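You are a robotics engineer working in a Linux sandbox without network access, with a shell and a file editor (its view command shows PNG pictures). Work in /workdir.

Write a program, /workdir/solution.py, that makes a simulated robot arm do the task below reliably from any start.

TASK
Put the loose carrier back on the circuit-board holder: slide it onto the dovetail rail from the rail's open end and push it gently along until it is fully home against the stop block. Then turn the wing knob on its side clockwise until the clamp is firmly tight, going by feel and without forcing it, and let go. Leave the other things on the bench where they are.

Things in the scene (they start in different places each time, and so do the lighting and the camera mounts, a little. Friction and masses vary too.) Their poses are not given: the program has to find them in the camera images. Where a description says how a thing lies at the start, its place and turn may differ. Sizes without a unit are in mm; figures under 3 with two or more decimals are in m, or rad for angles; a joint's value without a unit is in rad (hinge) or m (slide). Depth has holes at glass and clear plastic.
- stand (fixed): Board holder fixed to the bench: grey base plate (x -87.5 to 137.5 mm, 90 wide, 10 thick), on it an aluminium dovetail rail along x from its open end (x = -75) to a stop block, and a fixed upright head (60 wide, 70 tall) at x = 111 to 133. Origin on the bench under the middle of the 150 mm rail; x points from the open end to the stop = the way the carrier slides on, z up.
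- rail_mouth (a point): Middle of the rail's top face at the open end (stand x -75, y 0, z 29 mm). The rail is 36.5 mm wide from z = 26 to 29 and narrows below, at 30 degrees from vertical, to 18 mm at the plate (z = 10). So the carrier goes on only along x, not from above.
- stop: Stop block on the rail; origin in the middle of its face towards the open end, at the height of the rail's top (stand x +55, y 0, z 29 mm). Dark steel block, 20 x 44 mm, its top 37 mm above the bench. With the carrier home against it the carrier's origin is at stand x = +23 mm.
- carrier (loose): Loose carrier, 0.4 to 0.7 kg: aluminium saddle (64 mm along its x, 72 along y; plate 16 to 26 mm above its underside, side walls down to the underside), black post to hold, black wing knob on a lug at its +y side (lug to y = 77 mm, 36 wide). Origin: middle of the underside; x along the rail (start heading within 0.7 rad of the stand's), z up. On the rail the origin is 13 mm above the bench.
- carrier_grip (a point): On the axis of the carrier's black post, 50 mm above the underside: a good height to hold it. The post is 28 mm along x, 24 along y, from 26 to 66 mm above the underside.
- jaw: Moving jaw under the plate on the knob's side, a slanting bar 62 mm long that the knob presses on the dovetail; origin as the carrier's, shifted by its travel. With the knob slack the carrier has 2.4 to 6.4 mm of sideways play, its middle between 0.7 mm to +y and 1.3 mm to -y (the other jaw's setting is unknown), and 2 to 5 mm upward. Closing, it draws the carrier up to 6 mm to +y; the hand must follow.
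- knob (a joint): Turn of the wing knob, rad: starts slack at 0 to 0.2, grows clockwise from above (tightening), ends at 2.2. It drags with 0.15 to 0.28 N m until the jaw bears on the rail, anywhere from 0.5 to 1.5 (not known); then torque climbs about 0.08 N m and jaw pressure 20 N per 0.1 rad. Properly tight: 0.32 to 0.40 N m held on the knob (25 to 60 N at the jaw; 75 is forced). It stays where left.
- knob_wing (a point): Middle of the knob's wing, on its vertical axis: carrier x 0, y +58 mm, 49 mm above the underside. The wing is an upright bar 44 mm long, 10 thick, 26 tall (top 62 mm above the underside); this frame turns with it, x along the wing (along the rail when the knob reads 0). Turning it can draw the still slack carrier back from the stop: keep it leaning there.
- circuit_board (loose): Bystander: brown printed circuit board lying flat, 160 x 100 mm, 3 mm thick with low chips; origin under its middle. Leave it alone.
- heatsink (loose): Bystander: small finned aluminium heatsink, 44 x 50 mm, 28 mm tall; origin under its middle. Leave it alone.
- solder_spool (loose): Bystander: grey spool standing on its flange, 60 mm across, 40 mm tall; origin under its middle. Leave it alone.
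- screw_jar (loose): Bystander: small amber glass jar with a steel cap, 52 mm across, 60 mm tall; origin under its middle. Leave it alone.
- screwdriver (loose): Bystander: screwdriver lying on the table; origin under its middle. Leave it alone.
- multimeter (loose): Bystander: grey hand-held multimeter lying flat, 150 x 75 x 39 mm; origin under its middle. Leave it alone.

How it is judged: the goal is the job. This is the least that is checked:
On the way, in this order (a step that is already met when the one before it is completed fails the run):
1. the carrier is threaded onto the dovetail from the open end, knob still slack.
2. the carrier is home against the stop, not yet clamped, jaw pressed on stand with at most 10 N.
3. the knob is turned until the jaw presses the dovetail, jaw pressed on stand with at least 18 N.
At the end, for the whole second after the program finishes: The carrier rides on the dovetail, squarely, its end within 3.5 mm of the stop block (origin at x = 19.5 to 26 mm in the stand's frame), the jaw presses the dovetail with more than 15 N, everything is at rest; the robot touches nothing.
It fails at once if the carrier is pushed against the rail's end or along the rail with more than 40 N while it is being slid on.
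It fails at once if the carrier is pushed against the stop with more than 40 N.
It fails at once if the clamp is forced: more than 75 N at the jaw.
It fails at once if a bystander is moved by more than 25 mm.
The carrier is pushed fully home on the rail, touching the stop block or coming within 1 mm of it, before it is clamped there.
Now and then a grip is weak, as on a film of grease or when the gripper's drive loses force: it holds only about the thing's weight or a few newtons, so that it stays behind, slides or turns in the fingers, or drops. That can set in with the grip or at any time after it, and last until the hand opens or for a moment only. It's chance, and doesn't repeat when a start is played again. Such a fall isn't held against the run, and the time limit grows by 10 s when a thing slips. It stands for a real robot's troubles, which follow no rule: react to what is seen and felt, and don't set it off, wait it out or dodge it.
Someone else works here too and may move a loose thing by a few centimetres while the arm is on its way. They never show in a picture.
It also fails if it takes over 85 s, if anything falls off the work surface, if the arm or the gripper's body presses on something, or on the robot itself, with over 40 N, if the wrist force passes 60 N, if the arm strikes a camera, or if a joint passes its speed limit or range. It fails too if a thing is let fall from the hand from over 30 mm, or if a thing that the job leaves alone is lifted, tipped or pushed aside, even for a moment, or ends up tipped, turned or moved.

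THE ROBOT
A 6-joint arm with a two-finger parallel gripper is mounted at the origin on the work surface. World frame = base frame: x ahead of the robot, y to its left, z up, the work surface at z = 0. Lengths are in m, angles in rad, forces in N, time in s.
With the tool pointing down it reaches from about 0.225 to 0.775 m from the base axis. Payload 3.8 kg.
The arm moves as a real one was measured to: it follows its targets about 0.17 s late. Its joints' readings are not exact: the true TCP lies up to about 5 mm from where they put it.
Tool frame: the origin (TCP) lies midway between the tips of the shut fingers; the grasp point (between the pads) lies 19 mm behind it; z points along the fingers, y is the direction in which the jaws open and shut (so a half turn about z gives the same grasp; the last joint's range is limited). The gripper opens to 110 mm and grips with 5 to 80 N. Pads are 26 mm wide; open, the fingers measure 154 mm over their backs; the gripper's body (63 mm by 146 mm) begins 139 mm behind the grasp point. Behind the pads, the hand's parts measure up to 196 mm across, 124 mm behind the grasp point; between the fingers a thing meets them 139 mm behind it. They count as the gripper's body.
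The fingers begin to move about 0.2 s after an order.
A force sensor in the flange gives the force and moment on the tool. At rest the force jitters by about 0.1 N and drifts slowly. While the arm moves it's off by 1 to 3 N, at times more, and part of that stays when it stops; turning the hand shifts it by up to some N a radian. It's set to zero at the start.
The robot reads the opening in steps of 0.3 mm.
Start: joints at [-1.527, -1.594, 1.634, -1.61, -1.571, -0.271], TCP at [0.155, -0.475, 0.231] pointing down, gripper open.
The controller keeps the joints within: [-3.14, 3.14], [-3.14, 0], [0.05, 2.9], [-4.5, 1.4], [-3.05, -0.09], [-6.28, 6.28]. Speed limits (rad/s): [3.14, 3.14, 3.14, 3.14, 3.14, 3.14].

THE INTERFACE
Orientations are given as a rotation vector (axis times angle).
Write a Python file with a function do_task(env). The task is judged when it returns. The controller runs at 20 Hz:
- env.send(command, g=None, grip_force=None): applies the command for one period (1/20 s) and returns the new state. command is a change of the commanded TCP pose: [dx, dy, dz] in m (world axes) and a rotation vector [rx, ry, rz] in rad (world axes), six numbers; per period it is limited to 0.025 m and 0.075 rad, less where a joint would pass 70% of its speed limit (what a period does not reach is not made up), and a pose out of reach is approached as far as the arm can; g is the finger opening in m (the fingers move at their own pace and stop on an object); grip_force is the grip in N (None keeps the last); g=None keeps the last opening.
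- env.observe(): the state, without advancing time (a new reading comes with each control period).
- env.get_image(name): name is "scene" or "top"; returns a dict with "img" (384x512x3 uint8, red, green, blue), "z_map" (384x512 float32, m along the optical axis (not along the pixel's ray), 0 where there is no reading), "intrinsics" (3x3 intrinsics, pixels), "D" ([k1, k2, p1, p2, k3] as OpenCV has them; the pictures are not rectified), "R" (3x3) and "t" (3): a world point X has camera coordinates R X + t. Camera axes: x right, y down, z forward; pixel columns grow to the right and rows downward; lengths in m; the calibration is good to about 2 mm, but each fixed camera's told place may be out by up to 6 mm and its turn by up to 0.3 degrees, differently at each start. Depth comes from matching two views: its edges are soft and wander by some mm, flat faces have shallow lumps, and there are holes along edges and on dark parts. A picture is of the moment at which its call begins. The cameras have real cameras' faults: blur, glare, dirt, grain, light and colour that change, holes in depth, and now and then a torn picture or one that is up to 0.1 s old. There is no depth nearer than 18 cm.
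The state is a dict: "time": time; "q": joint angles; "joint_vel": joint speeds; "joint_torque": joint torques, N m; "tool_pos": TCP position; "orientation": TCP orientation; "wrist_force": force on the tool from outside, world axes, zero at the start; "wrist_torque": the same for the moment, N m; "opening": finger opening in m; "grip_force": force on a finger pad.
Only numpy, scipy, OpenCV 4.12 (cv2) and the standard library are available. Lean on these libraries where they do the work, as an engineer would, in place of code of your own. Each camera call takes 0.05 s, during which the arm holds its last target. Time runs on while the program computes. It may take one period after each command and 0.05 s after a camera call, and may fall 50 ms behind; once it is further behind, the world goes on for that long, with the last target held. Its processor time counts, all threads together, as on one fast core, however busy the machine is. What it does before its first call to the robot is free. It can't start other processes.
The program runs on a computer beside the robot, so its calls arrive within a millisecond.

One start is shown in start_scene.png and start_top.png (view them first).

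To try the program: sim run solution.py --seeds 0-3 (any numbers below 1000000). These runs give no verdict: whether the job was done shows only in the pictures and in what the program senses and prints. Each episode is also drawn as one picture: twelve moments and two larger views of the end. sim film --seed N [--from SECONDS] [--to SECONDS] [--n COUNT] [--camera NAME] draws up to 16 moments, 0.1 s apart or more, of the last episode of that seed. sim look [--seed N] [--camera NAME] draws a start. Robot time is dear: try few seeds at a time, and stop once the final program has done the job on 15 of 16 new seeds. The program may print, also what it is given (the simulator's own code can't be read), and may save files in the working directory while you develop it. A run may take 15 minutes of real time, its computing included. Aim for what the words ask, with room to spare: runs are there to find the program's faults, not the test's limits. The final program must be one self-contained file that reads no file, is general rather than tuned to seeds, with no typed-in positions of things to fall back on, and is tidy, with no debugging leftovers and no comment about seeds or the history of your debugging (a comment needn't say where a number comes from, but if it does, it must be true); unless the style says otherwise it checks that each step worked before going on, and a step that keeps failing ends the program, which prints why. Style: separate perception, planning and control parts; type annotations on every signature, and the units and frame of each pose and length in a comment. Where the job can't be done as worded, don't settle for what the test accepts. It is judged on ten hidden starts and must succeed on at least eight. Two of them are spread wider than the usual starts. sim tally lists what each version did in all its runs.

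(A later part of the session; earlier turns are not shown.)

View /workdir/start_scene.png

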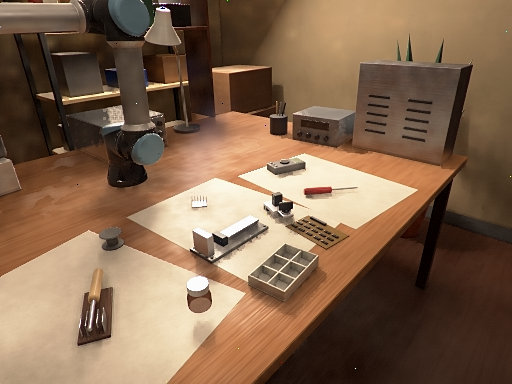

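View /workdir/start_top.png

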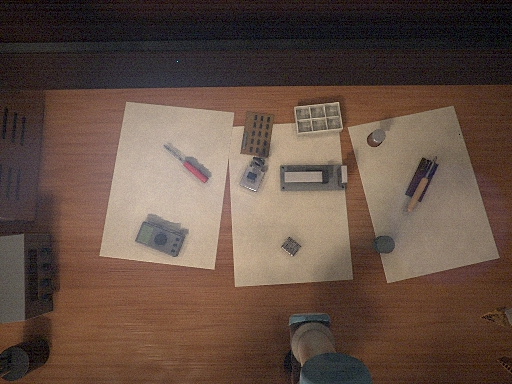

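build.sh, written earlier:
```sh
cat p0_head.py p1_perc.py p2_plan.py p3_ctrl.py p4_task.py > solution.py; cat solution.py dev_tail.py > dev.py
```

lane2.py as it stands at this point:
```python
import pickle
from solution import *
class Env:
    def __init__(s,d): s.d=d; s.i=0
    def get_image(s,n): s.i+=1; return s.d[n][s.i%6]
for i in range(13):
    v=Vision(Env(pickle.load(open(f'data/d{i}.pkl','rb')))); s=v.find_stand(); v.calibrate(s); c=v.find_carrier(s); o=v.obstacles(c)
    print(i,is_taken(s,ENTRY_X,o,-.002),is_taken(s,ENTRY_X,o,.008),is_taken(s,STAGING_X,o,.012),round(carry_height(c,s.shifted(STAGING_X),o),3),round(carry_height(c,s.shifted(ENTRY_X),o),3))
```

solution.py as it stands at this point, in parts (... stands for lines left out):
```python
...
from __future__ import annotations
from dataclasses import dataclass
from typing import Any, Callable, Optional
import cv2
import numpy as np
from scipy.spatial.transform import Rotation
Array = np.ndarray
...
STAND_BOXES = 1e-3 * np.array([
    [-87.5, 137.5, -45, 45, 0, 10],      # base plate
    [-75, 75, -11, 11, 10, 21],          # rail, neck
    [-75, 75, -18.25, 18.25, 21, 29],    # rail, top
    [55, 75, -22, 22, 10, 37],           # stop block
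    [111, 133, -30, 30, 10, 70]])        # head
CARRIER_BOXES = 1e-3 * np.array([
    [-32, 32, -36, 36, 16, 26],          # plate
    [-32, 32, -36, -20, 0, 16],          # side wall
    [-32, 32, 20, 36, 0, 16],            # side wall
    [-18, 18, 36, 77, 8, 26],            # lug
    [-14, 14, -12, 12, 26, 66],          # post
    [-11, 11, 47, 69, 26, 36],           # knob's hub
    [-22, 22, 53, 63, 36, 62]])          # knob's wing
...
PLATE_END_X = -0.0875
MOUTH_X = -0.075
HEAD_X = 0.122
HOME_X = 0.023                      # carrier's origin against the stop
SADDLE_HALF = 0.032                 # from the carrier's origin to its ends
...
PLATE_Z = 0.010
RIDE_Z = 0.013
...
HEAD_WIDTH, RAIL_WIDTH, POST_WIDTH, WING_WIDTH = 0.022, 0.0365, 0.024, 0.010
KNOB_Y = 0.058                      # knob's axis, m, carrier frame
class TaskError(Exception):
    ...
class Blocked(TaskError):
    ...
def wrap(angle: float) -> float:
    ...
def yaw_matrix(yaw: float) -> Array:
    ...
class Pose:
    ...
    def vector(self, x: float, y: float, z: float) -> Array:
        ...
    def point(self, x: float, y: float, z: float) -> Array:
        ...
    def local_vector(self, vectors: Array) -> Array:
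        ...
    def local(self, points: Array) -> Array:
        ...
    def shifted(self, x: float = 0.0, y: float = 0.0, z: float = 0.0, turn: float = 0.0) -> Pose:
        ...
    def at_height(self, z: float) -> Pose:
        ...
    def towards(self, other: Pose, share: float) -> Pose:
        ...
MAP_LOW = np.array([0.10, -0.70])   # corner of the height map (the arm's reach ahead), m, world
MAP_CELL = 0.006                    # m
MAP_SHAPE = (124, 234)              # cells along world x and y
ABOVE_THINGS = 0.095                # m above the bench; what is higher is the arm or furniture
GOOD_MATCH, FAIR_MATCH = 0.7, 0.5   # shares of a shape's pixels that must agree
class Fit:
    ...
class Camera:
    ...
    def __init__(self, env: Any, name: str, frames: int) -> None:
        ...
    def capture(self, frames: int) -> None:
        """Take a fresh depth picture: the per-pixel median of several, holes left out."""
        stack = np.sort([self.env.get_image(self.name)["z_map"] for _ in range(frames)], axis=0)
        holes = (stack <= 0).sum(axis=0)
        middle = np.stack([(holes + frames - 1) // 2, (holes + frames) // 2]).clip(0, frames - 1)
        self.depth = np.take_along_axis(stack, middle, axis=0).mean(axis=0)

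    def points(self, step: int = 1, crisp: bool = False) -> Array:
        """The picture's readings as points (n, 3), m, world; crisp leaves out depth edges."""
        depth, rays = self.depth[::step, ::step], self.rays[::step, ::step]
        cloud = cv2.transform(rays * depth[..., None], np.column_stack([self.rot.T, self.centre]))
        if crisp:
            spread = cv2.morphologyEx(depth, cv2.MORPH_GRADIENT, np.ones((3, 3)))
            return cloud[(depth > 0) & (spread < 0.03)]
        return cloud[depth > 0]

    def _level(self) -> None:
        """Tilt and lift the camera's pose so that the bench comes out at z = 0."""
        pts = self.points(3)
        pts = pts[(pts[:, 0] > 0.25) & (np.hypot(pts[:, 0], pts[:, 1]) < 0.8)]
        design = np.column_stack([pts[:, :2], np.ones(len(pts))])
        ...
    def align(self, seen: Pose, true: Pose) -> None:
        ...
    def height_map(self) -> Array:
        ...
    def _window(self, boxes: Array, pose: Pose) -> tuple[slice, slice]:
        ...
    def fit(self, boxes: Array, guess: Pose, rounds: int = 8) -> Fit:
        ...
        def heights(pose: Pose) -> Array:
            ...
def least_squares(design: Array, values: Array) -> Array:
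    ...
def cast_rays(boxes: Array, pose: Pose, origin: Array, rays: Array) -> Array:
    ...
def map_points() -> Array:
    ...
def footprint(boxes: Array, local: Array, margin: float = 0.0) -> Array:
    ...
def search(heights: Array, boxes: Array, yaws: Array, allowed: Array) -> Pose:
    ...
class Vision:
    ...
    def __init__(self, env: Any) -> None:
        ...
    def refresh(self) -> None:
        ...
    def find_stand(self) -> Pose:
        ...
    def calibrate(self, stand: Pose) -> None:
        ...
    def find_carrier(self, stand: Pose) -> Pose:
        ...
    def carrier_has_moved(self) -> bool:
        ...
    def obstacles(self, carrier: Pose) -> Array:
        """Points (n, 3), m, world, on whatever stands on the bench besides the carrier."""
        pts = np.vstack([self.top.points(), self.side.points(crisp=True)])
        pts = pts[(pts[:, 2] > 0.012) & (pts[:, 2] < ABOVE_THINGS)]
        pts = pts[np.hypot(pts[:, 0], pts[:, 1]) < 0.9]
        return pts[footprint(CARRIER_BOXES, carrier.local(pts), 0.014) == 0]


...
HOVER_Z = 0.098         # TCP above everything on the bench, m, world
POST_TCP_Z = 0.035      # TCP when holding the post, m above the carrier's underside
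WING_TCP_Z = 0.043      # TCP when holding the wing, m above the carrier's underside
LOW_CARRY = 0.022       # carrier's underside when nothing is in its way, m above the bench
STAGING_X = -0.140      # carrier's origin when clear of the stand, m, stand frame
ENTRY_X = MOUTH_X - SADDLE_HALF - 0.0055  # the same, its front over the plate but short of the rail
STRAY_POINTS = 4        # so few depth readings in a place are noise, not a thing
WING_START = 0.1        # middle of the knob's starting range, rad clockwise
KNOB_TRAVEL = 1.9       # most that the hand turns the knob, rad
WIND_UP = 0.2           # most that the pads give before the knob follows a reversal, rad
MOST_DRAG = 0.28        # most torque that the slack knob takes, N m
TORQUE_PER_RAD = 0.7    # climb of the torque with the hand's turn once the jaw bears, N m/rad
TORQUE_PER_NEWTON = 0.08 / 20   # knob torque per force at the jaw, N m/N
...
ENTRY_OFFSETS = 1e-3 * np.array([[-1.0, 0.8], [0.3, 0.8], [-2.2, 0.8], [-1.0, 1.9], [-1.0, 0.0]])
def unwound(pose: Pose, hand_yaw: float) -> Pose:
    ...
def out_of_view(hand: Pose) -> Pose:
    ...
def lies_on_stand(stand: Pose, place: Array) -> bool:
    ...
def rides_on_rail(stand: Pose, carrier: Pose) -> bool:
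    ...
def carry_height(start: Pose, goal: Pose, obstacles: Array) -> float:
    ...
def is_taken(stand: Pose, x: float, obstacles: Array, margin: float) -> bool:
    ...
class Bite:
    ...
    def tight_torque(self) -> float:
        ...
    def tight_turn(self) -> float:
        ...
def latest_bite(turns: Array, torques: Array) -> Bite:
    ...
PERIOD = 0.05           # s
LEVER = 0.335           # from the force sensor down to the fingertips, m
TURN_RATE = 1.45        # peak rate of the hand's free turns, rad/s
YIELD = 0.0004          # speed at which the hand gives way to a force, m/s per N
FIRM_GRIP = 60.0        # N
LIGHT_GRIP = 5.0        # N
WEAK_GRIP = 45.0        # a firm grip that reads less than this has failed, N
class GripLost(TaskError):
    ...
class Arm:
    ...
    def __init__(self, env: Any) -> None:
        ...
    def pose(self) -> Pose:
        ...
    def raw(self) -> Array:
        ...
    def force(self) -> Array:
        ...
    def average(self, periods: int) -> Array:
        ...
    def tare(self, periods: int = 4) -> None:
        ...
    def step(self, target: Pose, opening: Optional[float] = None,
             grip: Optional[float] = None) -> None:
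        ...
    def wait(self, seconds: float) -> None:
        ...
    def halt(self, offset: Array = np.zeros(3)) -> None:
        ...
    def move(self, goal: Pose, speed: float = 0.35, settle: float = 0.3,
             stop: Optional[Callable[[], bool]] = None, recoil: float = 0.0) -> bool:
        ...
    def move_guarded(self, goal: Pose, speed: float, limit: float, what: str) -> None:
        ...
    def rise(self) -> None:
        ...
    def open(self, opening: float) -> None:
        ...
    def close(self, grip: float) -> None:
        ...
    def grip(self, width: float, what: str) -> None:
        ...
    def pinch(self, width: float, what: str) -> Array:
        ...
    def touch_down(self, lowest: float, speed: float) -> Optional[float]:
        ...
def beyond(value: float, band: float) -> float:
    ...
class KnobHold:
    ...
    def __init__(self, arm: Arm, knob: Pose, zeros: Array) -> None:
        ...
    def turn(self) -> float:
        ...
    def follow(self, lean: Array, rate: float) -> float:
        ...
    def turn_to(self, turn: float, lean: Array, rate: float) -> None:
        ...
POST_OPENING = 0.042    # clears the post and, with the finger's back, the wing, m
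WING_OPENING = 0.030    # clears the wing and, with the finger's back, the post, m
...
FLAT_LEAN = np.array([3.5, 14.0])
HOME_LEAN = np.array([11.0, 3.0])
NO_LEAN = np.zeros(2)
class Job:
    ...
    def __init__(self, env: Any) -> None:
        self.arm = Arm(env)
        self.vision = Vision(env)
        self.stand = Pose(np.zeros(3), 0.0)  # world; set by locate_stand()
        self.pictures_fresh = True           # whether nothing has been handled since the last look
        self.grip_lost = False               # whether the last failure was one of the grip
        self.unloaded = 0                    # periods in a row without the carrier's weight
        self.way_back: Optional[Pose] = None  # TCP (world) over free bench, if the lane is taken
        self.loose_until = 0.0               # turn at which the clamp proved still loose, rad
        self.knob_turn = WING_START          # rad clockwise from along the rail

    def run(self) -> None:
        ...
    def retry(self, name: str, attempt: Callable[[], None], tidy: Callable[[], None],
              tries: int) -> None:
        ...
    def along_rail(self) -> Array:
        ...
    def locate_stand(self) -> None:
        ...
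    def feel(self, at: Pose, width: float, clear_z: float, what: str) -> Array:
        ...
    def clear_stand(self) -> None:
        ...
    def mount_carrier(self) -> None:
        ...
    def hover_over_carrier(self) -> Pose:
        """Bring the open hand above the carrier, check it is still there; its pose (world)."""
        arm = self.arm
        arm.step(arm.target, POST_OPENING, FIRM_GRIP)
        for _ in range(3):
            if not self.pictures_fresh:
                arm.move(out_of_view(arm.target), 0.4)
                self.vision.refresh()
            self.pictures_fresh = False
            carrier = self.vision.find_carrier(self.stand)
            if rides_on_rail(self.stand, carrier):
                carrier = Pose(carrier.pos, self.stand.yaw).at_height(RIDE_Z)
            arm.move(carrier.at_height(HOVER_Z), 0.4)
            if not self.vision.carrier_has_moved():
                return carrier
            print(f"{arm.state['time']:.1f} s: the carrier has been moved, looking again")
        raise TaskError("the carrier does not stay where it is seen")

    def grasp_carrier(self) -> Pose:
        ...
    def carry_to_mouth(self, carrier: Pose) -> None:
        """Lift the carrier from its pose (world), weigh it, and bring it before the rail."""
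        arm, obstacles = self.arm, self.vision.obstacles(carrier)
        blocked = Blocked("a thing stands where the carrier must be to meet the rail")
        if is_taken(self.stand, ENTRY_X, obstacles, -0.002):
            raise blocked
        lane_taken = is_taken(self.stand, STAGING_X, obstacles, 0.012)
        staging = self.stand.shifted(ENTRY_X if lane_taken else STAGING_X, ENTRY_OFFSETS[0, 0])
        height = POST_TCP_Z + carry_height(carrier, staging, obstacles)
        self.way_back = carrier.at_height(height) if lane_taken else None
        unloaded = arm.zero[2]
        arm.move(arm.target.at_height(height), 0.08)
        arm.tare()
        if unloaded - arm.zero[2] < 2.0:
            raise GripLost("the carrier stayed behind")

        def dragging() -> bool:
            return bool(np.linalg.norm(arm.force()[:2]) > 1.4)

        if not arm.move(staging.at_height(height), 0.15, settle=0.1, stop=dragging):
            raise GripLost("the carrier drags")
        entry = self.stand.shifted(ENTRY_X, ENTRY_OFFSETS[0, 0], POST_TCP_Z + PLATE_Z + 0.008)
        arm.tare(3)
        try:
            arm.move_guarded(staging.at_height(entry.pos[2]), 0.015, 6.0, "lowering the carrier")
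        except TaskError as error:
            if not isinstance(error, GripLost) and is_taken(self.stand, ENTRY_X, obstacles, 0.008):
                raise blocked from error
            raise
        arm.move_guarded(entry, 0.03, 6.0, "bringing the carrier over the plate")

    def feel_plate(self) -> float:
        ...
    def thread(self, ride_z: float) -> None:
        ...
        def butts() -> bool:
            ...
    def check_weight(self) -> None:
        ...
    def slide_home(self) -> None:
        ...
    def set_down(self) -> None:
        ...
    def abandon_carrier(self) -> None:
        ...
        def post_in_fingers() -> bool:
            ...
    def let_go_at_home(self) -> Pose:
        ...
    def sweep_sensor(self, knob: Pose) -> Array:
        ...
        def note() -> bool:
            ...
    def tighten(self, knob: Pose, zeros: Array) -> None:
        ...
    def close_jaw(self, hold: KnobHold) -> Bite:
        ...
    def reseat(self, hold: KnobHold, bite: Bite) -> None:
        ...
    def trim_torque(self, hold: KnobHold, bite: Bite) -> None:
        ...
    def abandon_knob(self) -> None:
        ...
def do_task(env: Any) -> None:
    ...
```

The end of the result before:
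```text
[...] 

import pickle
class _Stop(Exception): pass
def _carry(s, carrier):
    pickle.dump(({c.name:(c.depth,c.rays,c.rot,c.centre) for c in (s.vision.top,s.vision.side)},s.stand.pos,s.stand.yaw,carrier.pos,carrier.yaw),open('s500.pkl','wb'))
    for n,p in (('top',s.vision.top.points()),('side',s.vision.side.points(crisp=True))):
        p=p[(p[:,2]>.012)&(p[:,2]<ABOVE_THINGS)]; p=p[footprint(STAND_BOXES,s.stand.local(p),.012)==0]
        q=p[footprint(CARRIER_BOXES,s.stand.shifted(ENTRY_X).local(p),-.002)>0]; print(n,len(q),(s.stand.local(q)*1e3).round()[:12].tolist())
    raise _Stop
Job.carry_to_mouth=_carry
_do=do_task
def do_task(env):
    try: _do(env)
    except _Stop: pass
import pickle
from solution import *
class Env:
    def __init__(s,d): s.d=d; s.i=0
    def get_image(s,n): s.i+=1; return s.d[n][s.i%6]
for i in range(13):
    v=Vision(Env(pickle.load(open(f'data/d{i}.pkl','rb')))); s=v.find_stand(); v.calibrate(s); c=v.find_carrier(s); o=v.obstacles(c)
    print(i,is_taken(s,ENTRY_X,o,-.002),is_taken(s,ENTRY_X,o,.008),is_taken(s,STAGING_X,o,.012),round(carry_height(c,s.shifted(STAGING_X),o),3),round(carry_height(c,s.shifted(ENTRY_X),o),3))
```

```bash
cd /workdir && cat > ed.py <<'EOF'
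def sub(f,a,b):
    s=open(f).read(); assert s.count(a)==1,(f,a,s.count(a)); open(f,'w').write(s.replace(a,b))
sub('p1_perc.py','''    def points(self, step: int = 1, crisp: bool = False) -> Array:
        """The picture's readings as points (n, 3), m, world; crisp leaves out depth edges."""
        depth, rays = self.depth[::step, ::step], self.rays[::step, ::step]
        cloud = cv2.transform(rays * depth[..., None], np.column_stack([self.rot.T, self.centre]))
        if crisp:
            spread = cv2.morphologyEx(depth, cv2.MORPH_GRADIENT, np.ones((3, 3)))
            return cloud[(depth > 0) & (spread < 0.03)]
        return cloud[depth > 0]
''','''    def _cloud(self, step: int = 1) -> Array:
        """A point (m, world) for every step-th pixel; meaningless where there is no depth."""
        depth, rays = self.depth[::step, ::step], self.rays[::step, ::step]
        return cv2.transform(rays * depth[..., None], np.column_stack([self.rot.T, self.centre]))

    def points(self, step: int = 1) -> Array:
        """The picture's readings as points (n, 3), m, world."""
        return self._cloud(step)[self.depth[::step, ::step] > 0]

    def clutter(self, crisp: bool) -> Array:
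        """Points (n, 3), m, world, on things on the bench; crisp leaves out all depth edges.

        The arm's outline is always left out: its depth is smeared all the way down to the bench.
        """
        cloud, read = self._cloud(), self.depth > 0
        arm = cv2.dilate((read & (cloud[..., 2] > ABOVE_THINGS)).astype(np.uint8), np.ones((11, 11)))
        keep = read & (arm == 0) & (cloud[..., 2] > 0.012)
        if crisp:
            keep &= cv2.morphologyEx(self.depth, cv2.MORPH_GRADIENT, np.ones((3, 3))) < 0.03
        return cloud[keep]
''')
sub('p1_perc.py','''        pts = np.vstack([self.top.points(), self.side.points(crisp=True)])
        pts = pts[(pts[:, 2] > 0.012) & (pts[:, 2] < ABOVE_THINGS)]
        pts = pts[np.hypot(pts[:, 0], pts[:, 1]) < 0.9]
        return pts[footprint(CARRIER_BOXES, carrier.local(pts), 0.014) == 0]
''','''        pts = np.vstack([self.top.clutter(crisp=False), self.side.clutter(crisp=True)])
        pts = pts[np.hypot(pts[:, 0], pts[:, 1]) < 0.9]
        return pts[footprint(CARRIER_BOXES, carrier.local(pts), 0.014) == 0]
''')
sub('p4_task.py','''        self.grip_lost = False               #''','''        self.first_obstacles: Optional[Array] = None  # m, world; seen with the arm out of the way
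        self.grip_lost = False               #''')
sub('p4_task.py','''            carrier = self.vision.find_carrier(self.stand)
''','''            carrier = self.vision.find_carrier(self.stand)
            if self.first_obstacles is None:
                self.first_obstacles = self.vision.obstacles(carrier)
''')
sub('p4_task.py','''        arm, obstacles = self.arm, self.vision.obstacles(carrier)
        blocked = Blocked("a thing stands where the carrier must be to meet the rail")
        if is_taken(self.stand, ENTRY_X, obstacles, -0.002):
            raise blocked
''','''        arm, views = self.arm, [self.first_obstacles, self.vision.obstacles(carrier)]
        blocked = Blocked("a thing stands where the carrier must be to meet the rail")
        if all(is_taken(self.stand, ENTRY_X, view, -0.002) for view in views):
            raise blocked
        obstacles = np.unique(np.vstack(views), axis=0)  # the arm may hide a part of the later view
''')
EOF
python3 ed.py && sh build.sh; awk 'length>100' solution.py
cat > lane3.py <<'EOF'
import pickle,time
from solution import *
class Env:
    def __init__(s,d): s.d=d; s.i=0
    def get_image(s,n): s.i+=1; return s.d[n][s.i%6]
def rep(i,s,c,o):
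    l=o[footprint(STAND_BOXES,s.local(o),.012)==0]
    n=(footprint(CARRIER_BOXES,s.shifted(ENTRY_X).local(l),-.002)>0).sum()
    print(i,len(o),n,is_taken(s,ENTRY_X,o,-.002),is_taken(s,ENTRY_X,o,.008),is_taken(s,STAGING_X,o,.012),round(carry_height(c,s.shifted(STAGING_X),o),3),round(carry_height(c,s.shifted(ENTRY_X),o),3))
for i in range(15):
    v=Vision(Env(pickle.load(open(f'data/d{i}.pkl','rb')))); s=v.find_stand(); v.calibrate(s); c=v.find_carrier(s); t=time.time(); o=v.obstacles(c); t1=time.time(); np.unique(np.vstack([o,o]),axis=0); print('   ',round(t1-t,3),round(time.time()-t1,3),end=' ')
    rep(i,s,c,o)
d,sp,sy,cp,cy=pickle.load(open('s500.pkl','rb'))
for cam in (v.top,v.side): cam.depth,cam.rays,cam.rot,cam.centre=d[cam.name]
s=Pose(sp,sy);c=Pose(cp,cy); rep('500b',s,c,v.obstacles(c))
EOF
python3 lane3.py
```

```text
        arm = cv2.dilate((read & (cloud[..., 2] > ABOVE_THINGS)).astype(np.uint8), np.ones((11, 11)))
    0.011 0.017 0 9269 0 False False False 0.045 0.046
    0.008 0.01 1 8956 0 False False False 0.022 0.046
    0.009 0.012 2 8745 0 False False False 0.022 0.045
    0.009 0.01 3 8984 0 False False False 0.022 0.047
    0.008 0.01 4 9010 0 False False False 0.022 0.045
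    0.01 0.014 5 9057 0 False False False 0.022 0.046
    0.012 0.026 6 9013 0 False False False 0.022 0.044
    0.008 0.012 7 9003 0 False False False 0.022 0.047
    0.009 0.013 8 9299 0 False False False 0.022 0.046
    0.009 0.012 9 9281 0 False False False 0.022 0.047
    0.009 0.01 10 8954 0 False False False 0.022 0.046
    0.009 0.011 11 9254 0 False False False 0.044 0.047
    0.008 0.011 12 9155 2 False True True 0.042 0.046
    0.009 0.01 13 8959 16 True True True 0.042 0.047
    0.009 0.013 14 9050 0 False False False 0.042 0.045
500b 7570 0 False False False 0.045 0.046
```

```bash
cd /workdir && cat > ed.py <<'EOF'
def sub(f,a,b):
    s=open(f).read(); assert s.count(a)==1,(f,a,s.count(a)); open(f,'w').write(s.replace(a,b))
sub('p1_perc.py','''        arm = cv2.dilate((read & (cloud[..., 2] > ABOVE_THINGS)).astype(np.uint8), np.ones((11, 11)))
        keep = read & (arm == 0) & (cloud[..., 2] > 0.012)
''','''        arm = (read & (cloud[..., 2] > ABOVE_THINGS)).astype(np.uint8)
        keep = read & (cloud[..., 2] > 0.012) & (cv2.dilate(arm, np.ones((11, 11))) == 0)
''')
sub('p4_task.py','''        self.stand = Pose(np.zeros(3), 0.0)  # world; set by locate_stand()
        self.pictures_fresh = True           # whether nothing has been handled since the last look
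        self.first_obstacles: Optional[Array] = None  # m, world; seen with the arm out of the way
        self.grip_lost = False               # whether the last failure was one of the grip
        self.unloaded = 0                    # periods in a row without the carrier's weight
        self.way_back: Optional[Pose] = None  # TCP (world) over free bench, if the lane is taken
        self.loose_until = 0.0               # turn at which the clamp proved still loose, rad
        self.knob_turn = WING_START          # rad clockwise from along the rail
''','''        self.stand = Pose(np.zeros(3), 0.0)  # world; set by locate_stand()
        self.pictures_fresh = True           # whether nothing has been handled since the last look
        self.grip_lost = False               # whether the last failure was one of the grip
        self.unloaded = 0                    # periods in a row without the carrier's weight
        self.loose_until = 0.0               # turn at which the clamp proved still loose, rad
        self.knob_turn = WING_START          # rad clockwise from along the rail
        self.way_back: Optional[Pose] = None  # TCP (world) over free bench, if the lane is taken
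        self.first_obstacles: Optional[Array] = None  # m, world; seen with the arm out of the way
''')
EOF
python3 ed.py && sh build.sh; awk 'length>100' solution.py; sim run solution.py --seeds 500 2>&1 | tail -20
```

```text
seed 500: ran (57.22 s, 2.27 s of it while the program computed)
  peaks (forces smoothed over 0.04 s; joint_speed as a share of its limit): {'wrist_N': 15.46, 'joint_speed': 0.55}; upsets: ['carrier was moved 22 mm at 13.5 s']
  printed:
    14.2 s: the carrier has been moved, looking again
    55.4 s: clamped, the knob was held with 0.361 N m at 1.23 rad
seed 500 drawn, picture: /workdir/pics/film_113_500.png
1 run
```

```bash
cd /workdir && md5sum solution.py && sim run solution.py --seeds 600-607 2>&1 | tail -70
```

```text
4670e857535496e252b08d99a4d33075  solution.py
seed 600: ran (53.11 s, 1.76 s of it while the program computed)
  peaks (forces smoothed over 0.04 s; joint_speed as a share of its limit): {'wrist_N': 16.12, 'joint_speed': 0.51}
  printed:
    48.9 s: the knob was held with 0.349 N m at 0.73 rad, correcting
    51.3 s: clamped, the knob was held with 0.400 N m at 0.76 rad
seed 601: ran (49.69 s, 1.59 s of it while the program computed)
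  peaks (forces smoothed over 0.04 s; joint_speed as a share of its limit): {'wrist_N': 15.5, 'joint_speed': 0.52}
  printed:
    47.8 s: clamped, the knob was held with 0.378 N m at 0.68 rad
seed 602: ran (50.27 s, 1.42 s of it while the program computed)
  peaks (forces smoothed over 0.04 s; joint_speed as a share of its limit): {'wrist_N': 16.28, 'joint_speed': 0.55}
  printed:
    46.0 s: the knob was held with 0.345 N m at 1.12 rad, correcting
    48.4 s: clamped, the knob was held with 0.394 N m at 1.16 rad
seed 603: ran (49.92 s, 1.92 s of it while the program computed)
  peaks (forces smoothed over 0.04 s; joint_speed as a share of its limit): {'wrist_N': 15.98, 'joint_speed': 0.53}
  printed:
    48.1 s: clamped, the knob was held with 0.393 N m at 1.15 rad
seed 604: ran (58.13 s, 1.77 s of it while the program computed)
  peaks (forces smoothed over 0.04 s; joint_speed as a share of its limit): {'wrist_N': 16.14, 'joint_speed': 0.54}; upsets: ['carrier was moved 19 mm at 13.3 s']
  printed:
    14.0 s: the carrier has been moved, looking again
    52.9 s: the knob was held with 0.419 N m at 0.75 rad, correcting
    56.3 s: clamped, the knob was held with 0.363 N m at 0.71 rad
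seed 605: ran (47.58 s, 0.68 s of it while the program computed)
  peaks (forces smoothed over 0.04 s; joint_speed as a share of its limit): {'wrist_N': 16.86, 'joint_speed': 0.54}
  printed:
    45.7 s: clamped, the knob was held with 0.357 N m at 1.38 rad
seed 606: ran (51.97 s, 1.72 s of it while the program computed)
  peaks (forces smoothed over 0.04 s; joint_speed as a share of its limit): {'wrist_N': 16.51, 'joint_speed': 0.55}; upsets: ['carrier was moved 31 mm at 7.5 s']
  printed:
    13.4 s: the carrier has been moved, looking again
    50.1 s: clamped, the knob was held with 0.398 N m at 0.84 rad
seed 607: ran (51.69 s, 1.14 s of it while the program computed)
  peaks (forces smoothed over 0.04 s; joint_speed as a share of its limit): {'wrist_N': 16.1, 'joint_speed': 0.53}; upsets: ['carrier was moved 21 mm at 8.0 s']
  printed:
    13.4 s: the carrier has been moved, looking again
    49.8 s: clamped, the knob was held with 0.391 N m at 0.83 rad
seed 600 drawn, picture: /workdir/pics/film_121_600.png
seed 601 drawn, picture: /workdir/pics/film_121_601.png
seed 602 drawn, picture: /workdir/pics/film_121_602.png
seed 603 drawn, picture: /workdir/pics/film_121_603.png
seed 604 drawn, picture: /workdir/pics/film_121_604.png
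seed 605 drawn, picture: /workdir/pics/film_121_605.png
seed 606 drawn, picture: /workdir/pics/film_121_606.png
seed 607 drawn, picture: /workdir/pics/film_121_607.png
8 run
```

```bash
cd /workdir && sim run solution.py --seeds 608-615 2>&1 | tail -70
```

```text
seed 608: ran (56.48 s, 1.58 s of it while the program computed)
  peaks (forces smoothed over 0.04 s; joint_speed as a share of its limit): {'wrist_N': 17.53, 'joint_speed': 0.54}; upsets: ['carrier was moved 16 mm at 13.3 s']
  printed:
    14.3 s: the carrier has been moved, looking again
    54.6 s: clamped, the knob was held with 0.384 N m at 1.02 rad
seed 609: ran (52.78 s, 2.03 s of it while the program computed)
  peaks (forces smoothed over 0.04 s; joint_speed as a share of its limit): {'wrist_N': 16.33, 'joint_speed': 0.54}; upsets: ['carrier was moved 28 mm at 13.4 s']
  printed:
    14.3 s: the carrier has been moved, looking again
    50.9 s: clamped, the knob was held with 0.396 N m at 0.78 rad
seed 610: ran (51.58 s, 1.03 s of it while the program computed)
  peaks (forces smoothed over 0.04 s; joint_speed as a share of its limit): {'wrist_N': 16.27, 'joint_speed': 0.57}
  printed:
    49.7 s: clamped, the knob was held with 0.377 N m at 1.49 rad
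seed 611: ran (52.63 s, 1.48 s of it while the program computed)
  peaks (forces smoothed over 0.04 s; joint_speed as a share of its limit): {'wrist_N': 15.94, 'joint_speed': 0.56}
  printed:
    47.4 s: the knob was held with 0.404 N m at 1.28 rad, correcting
    50.8 s: clamped, the knob was held with 0.384 N m at 1.26 rad
seed 612: ran (50.84 s, 0.64 s of it while the program computed)
  peaks (forces smoothed over 0.04 s; joint_speed as a share of its limit): {'wrist_N': 16.26, 'joint_speed': 0.54}
  printed:
    49.0 s: clamped, the knob was held with 0.385 N m at 1.49 rad
seed 613: ran (51.79 s, 1.09 s of it while the program computed)
  peaks (forces smoothed over 0.04 s; joint_speed as a share of its limit): {'wrist_N': 16.03, 'joint_speed': 0.53}
  printed:
    49.9 s: clamped, the knob was held with 0.398 N m at 1.52 rad
seed 614: ran (65.38 s, 1.02 s of it while the program computed)
  peaks (forces smoothed over 0.04 s; joint_speed as a share of its limit): {'wrist_N': 16.17, 'joint_speed': 0.54}
  printed:
    18.4 s, mounting the carrier: the grip gave way
    58.4 s: the knob was held with 0.336 N m at 1.17 rad, correcting
    60.9 s: the knob was held with 0.323 N m at 1.21 rad, correcting
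    63.5 s: clamped, the knob was held with 0.359 N m at 1.27 rad
seed 615: ran (54.76 s, 0.86 s of it while the program computed)
  peaks (forces smoothed over 0.04 s; joint_speed as a share of its limit): {'wrist_N': 15.35, 'joint_speed': 0.53}; upsets: ['carrier was moved 25 mm at 12.5 s']
  printed:
    13.5 s: the carrier has been moved, looking again
    52.9 s: clamped, the knob was held with 0.385 N m at 1.41 rad
seed 608 drawn, picture: /workdir/pics/film_129_608.png
seed 609 drawn, picture: /workdir/pics/film_129_609.png
seed 610 drawn, picture: /workdir/pics/film_129_610.png
seed 611 drawn, picture: /workdir/pics/film_129_611.png
seed 612 drawn, picture: /workdir/pics/film_129_612.png
seed 613 drawn, picture: /workdir/pics/film_129_613.png
seed 614 drawn, picture: /workdir/pics/film_129_614.png
seed 615 drawn, picture: /workdir/pics/film_129_615.png
8 run
```

```bash
cd /workdir && python3 - <<'EOF'
import cv2,glob,numpy as np
t=[]
for s in range(600,616):
    im=cv2.imread(sorted(glob.glob(f'pics/film_*_{s}.png'))[-1])
    c=cv2.resize(im[675:,600:][170:360,100:380],None,fx=1.6,fy=1.6,interpolation=cv2.INTER_CUBIC)
    cv2.putText(c,str(s),(5,22),0,0.7,(0,0,255),2); t.append(c)
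cv2.imwrite('m600.png',np.vstack([np.hstack(t[i:i+4]) for i in range(0,16,4)]))
EOF
sim tally | tail -14; md5sum solution.py; python3 -m pyflakes solution.py 2>&1 | head; grep -n -i -E "seed|debug|pickle|open\(['\"]" solution.py
```

View /workdir/m600.png

View /workdir/pics/film_129_614.png

```text
versions 1-19: 72 runs
version 20, f_blip.py: 1 runs, on seeds 210; peak wrist force 60 N, highest fall 0 mm, largest shift of a thing to be left alone 0 mm
version 21, f_blip.py: 1 runs, on seeds 210; peak wrist force 11 N, highest fall 0 mm, largest shift of a thing to be left alone 0 mm
version 22, solution.py: 8 runs, on seeds 300-307; peak wrist force 18 N, highest fall 0 mm, largest shift of a thing to be left alone 15 mm
version 23, solution.py: 1 runs, on seeds 306; peak wrist force 11 N, highest fall 0 mm, largest shift of a thing to be left alone 0 mm
version 24, f_lane.py: 1 runs, on seeds 304; peak wrist force 15 N, highest fall 0 mm, largest shift of a thing to be left alone 0 mm
version 25, solution.py: 16 runs, on seeds 400-415; peak wrist force 17 N, highest fall 0 mm, largest shift of a thing to be left alone 0 mm
version 26, f_408.py: 1 runs, on seeds 408; peak wrist force 17 N, highest fall 0 mm, largest shift of a thing to be left alone 0 mm
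version 27, f_soft.py: 1 runs, on seeds 408; peak wrist force 19 N, highest fall 0 mm, largest shift of a thing to be left alone 0 mm
version 28, dev.py: 1 runs, on seeds 409; peak wrist force 17 N, highest fall 0 mm, largest shift of a thing to be left alone 0 mm
version 29, solution.py: 8 runs, on seeds 500-507; peak wrist force 17 N, highest fall 0 mm, largest shift of a thing to be left alone 0 mm
version 30, f_500.py: 1 runs, on seeds 500; peak wrist force 7 N, highest fall 0 mm, largest shift of a thing to be left alone 0 mm
version 31, solution.py as it stands: 17 runs, on seeds 500,600-615; peak wrist force 18 N, highest fall 0 mm, largest shift of a thing to be left alone 0 mm
4670e857535496e252b08d99a4d33075  solution.py
```

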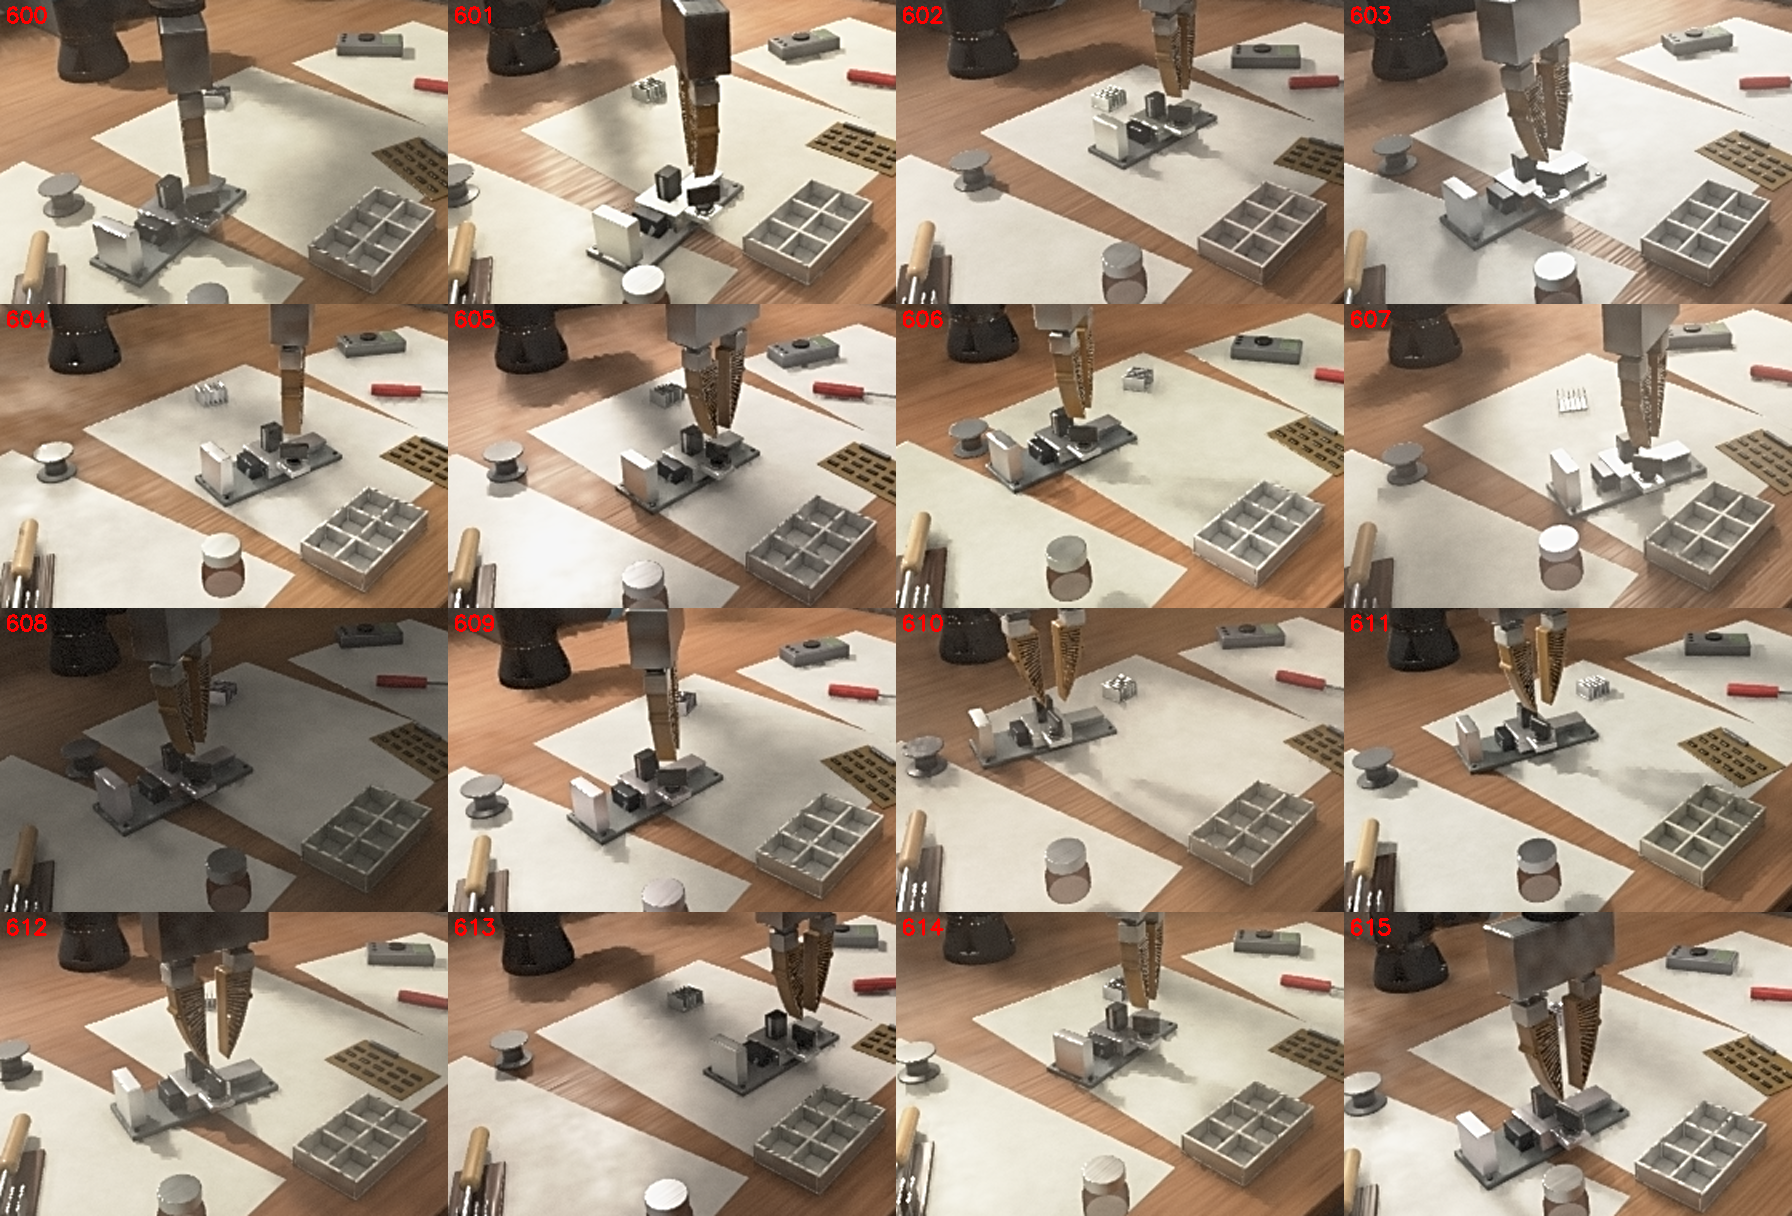

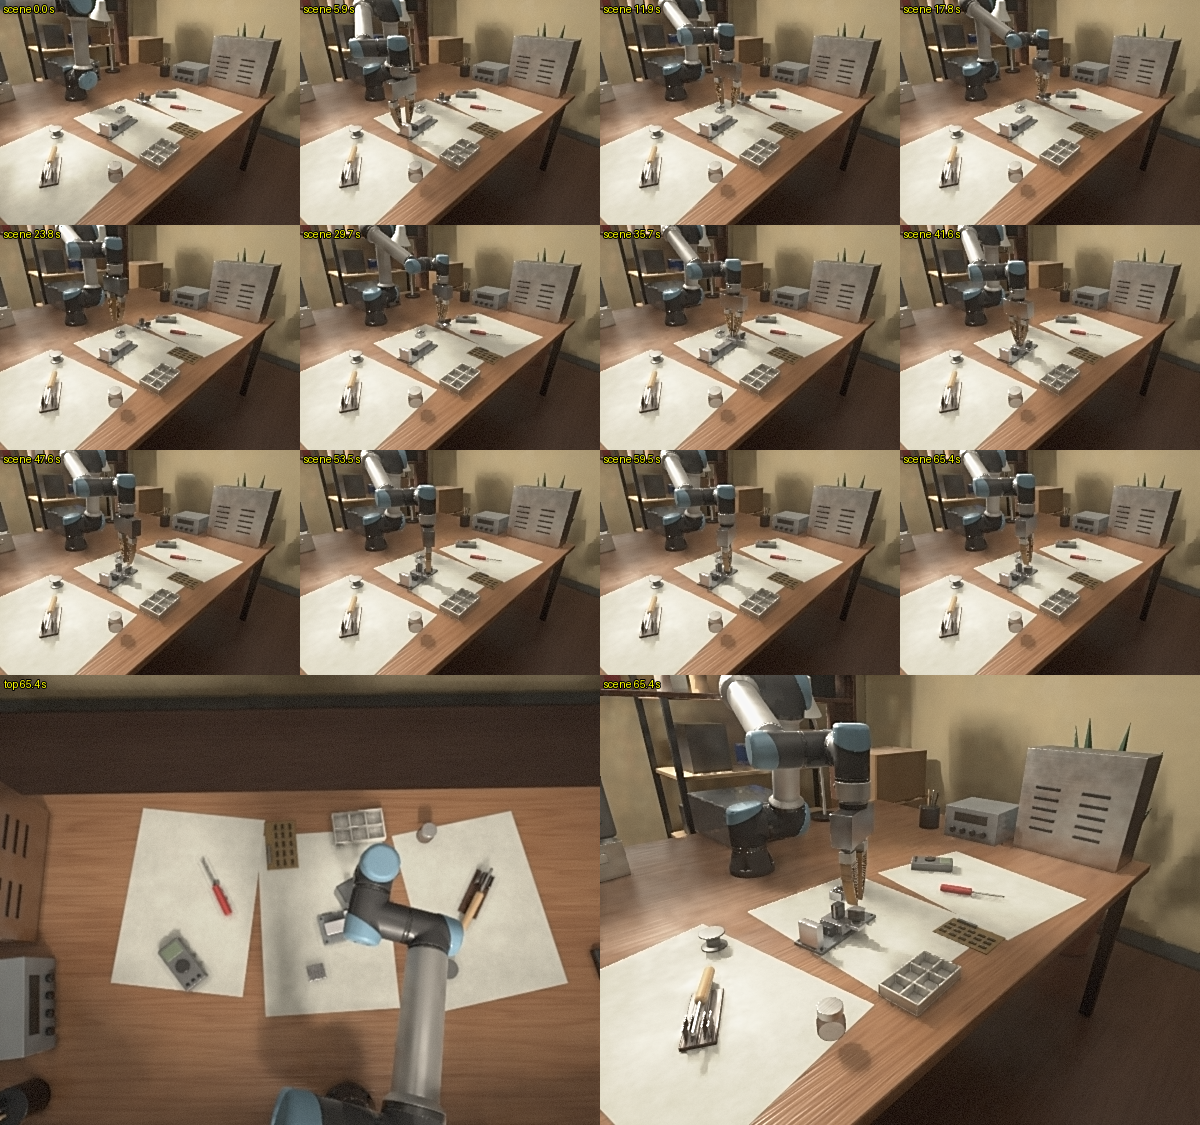

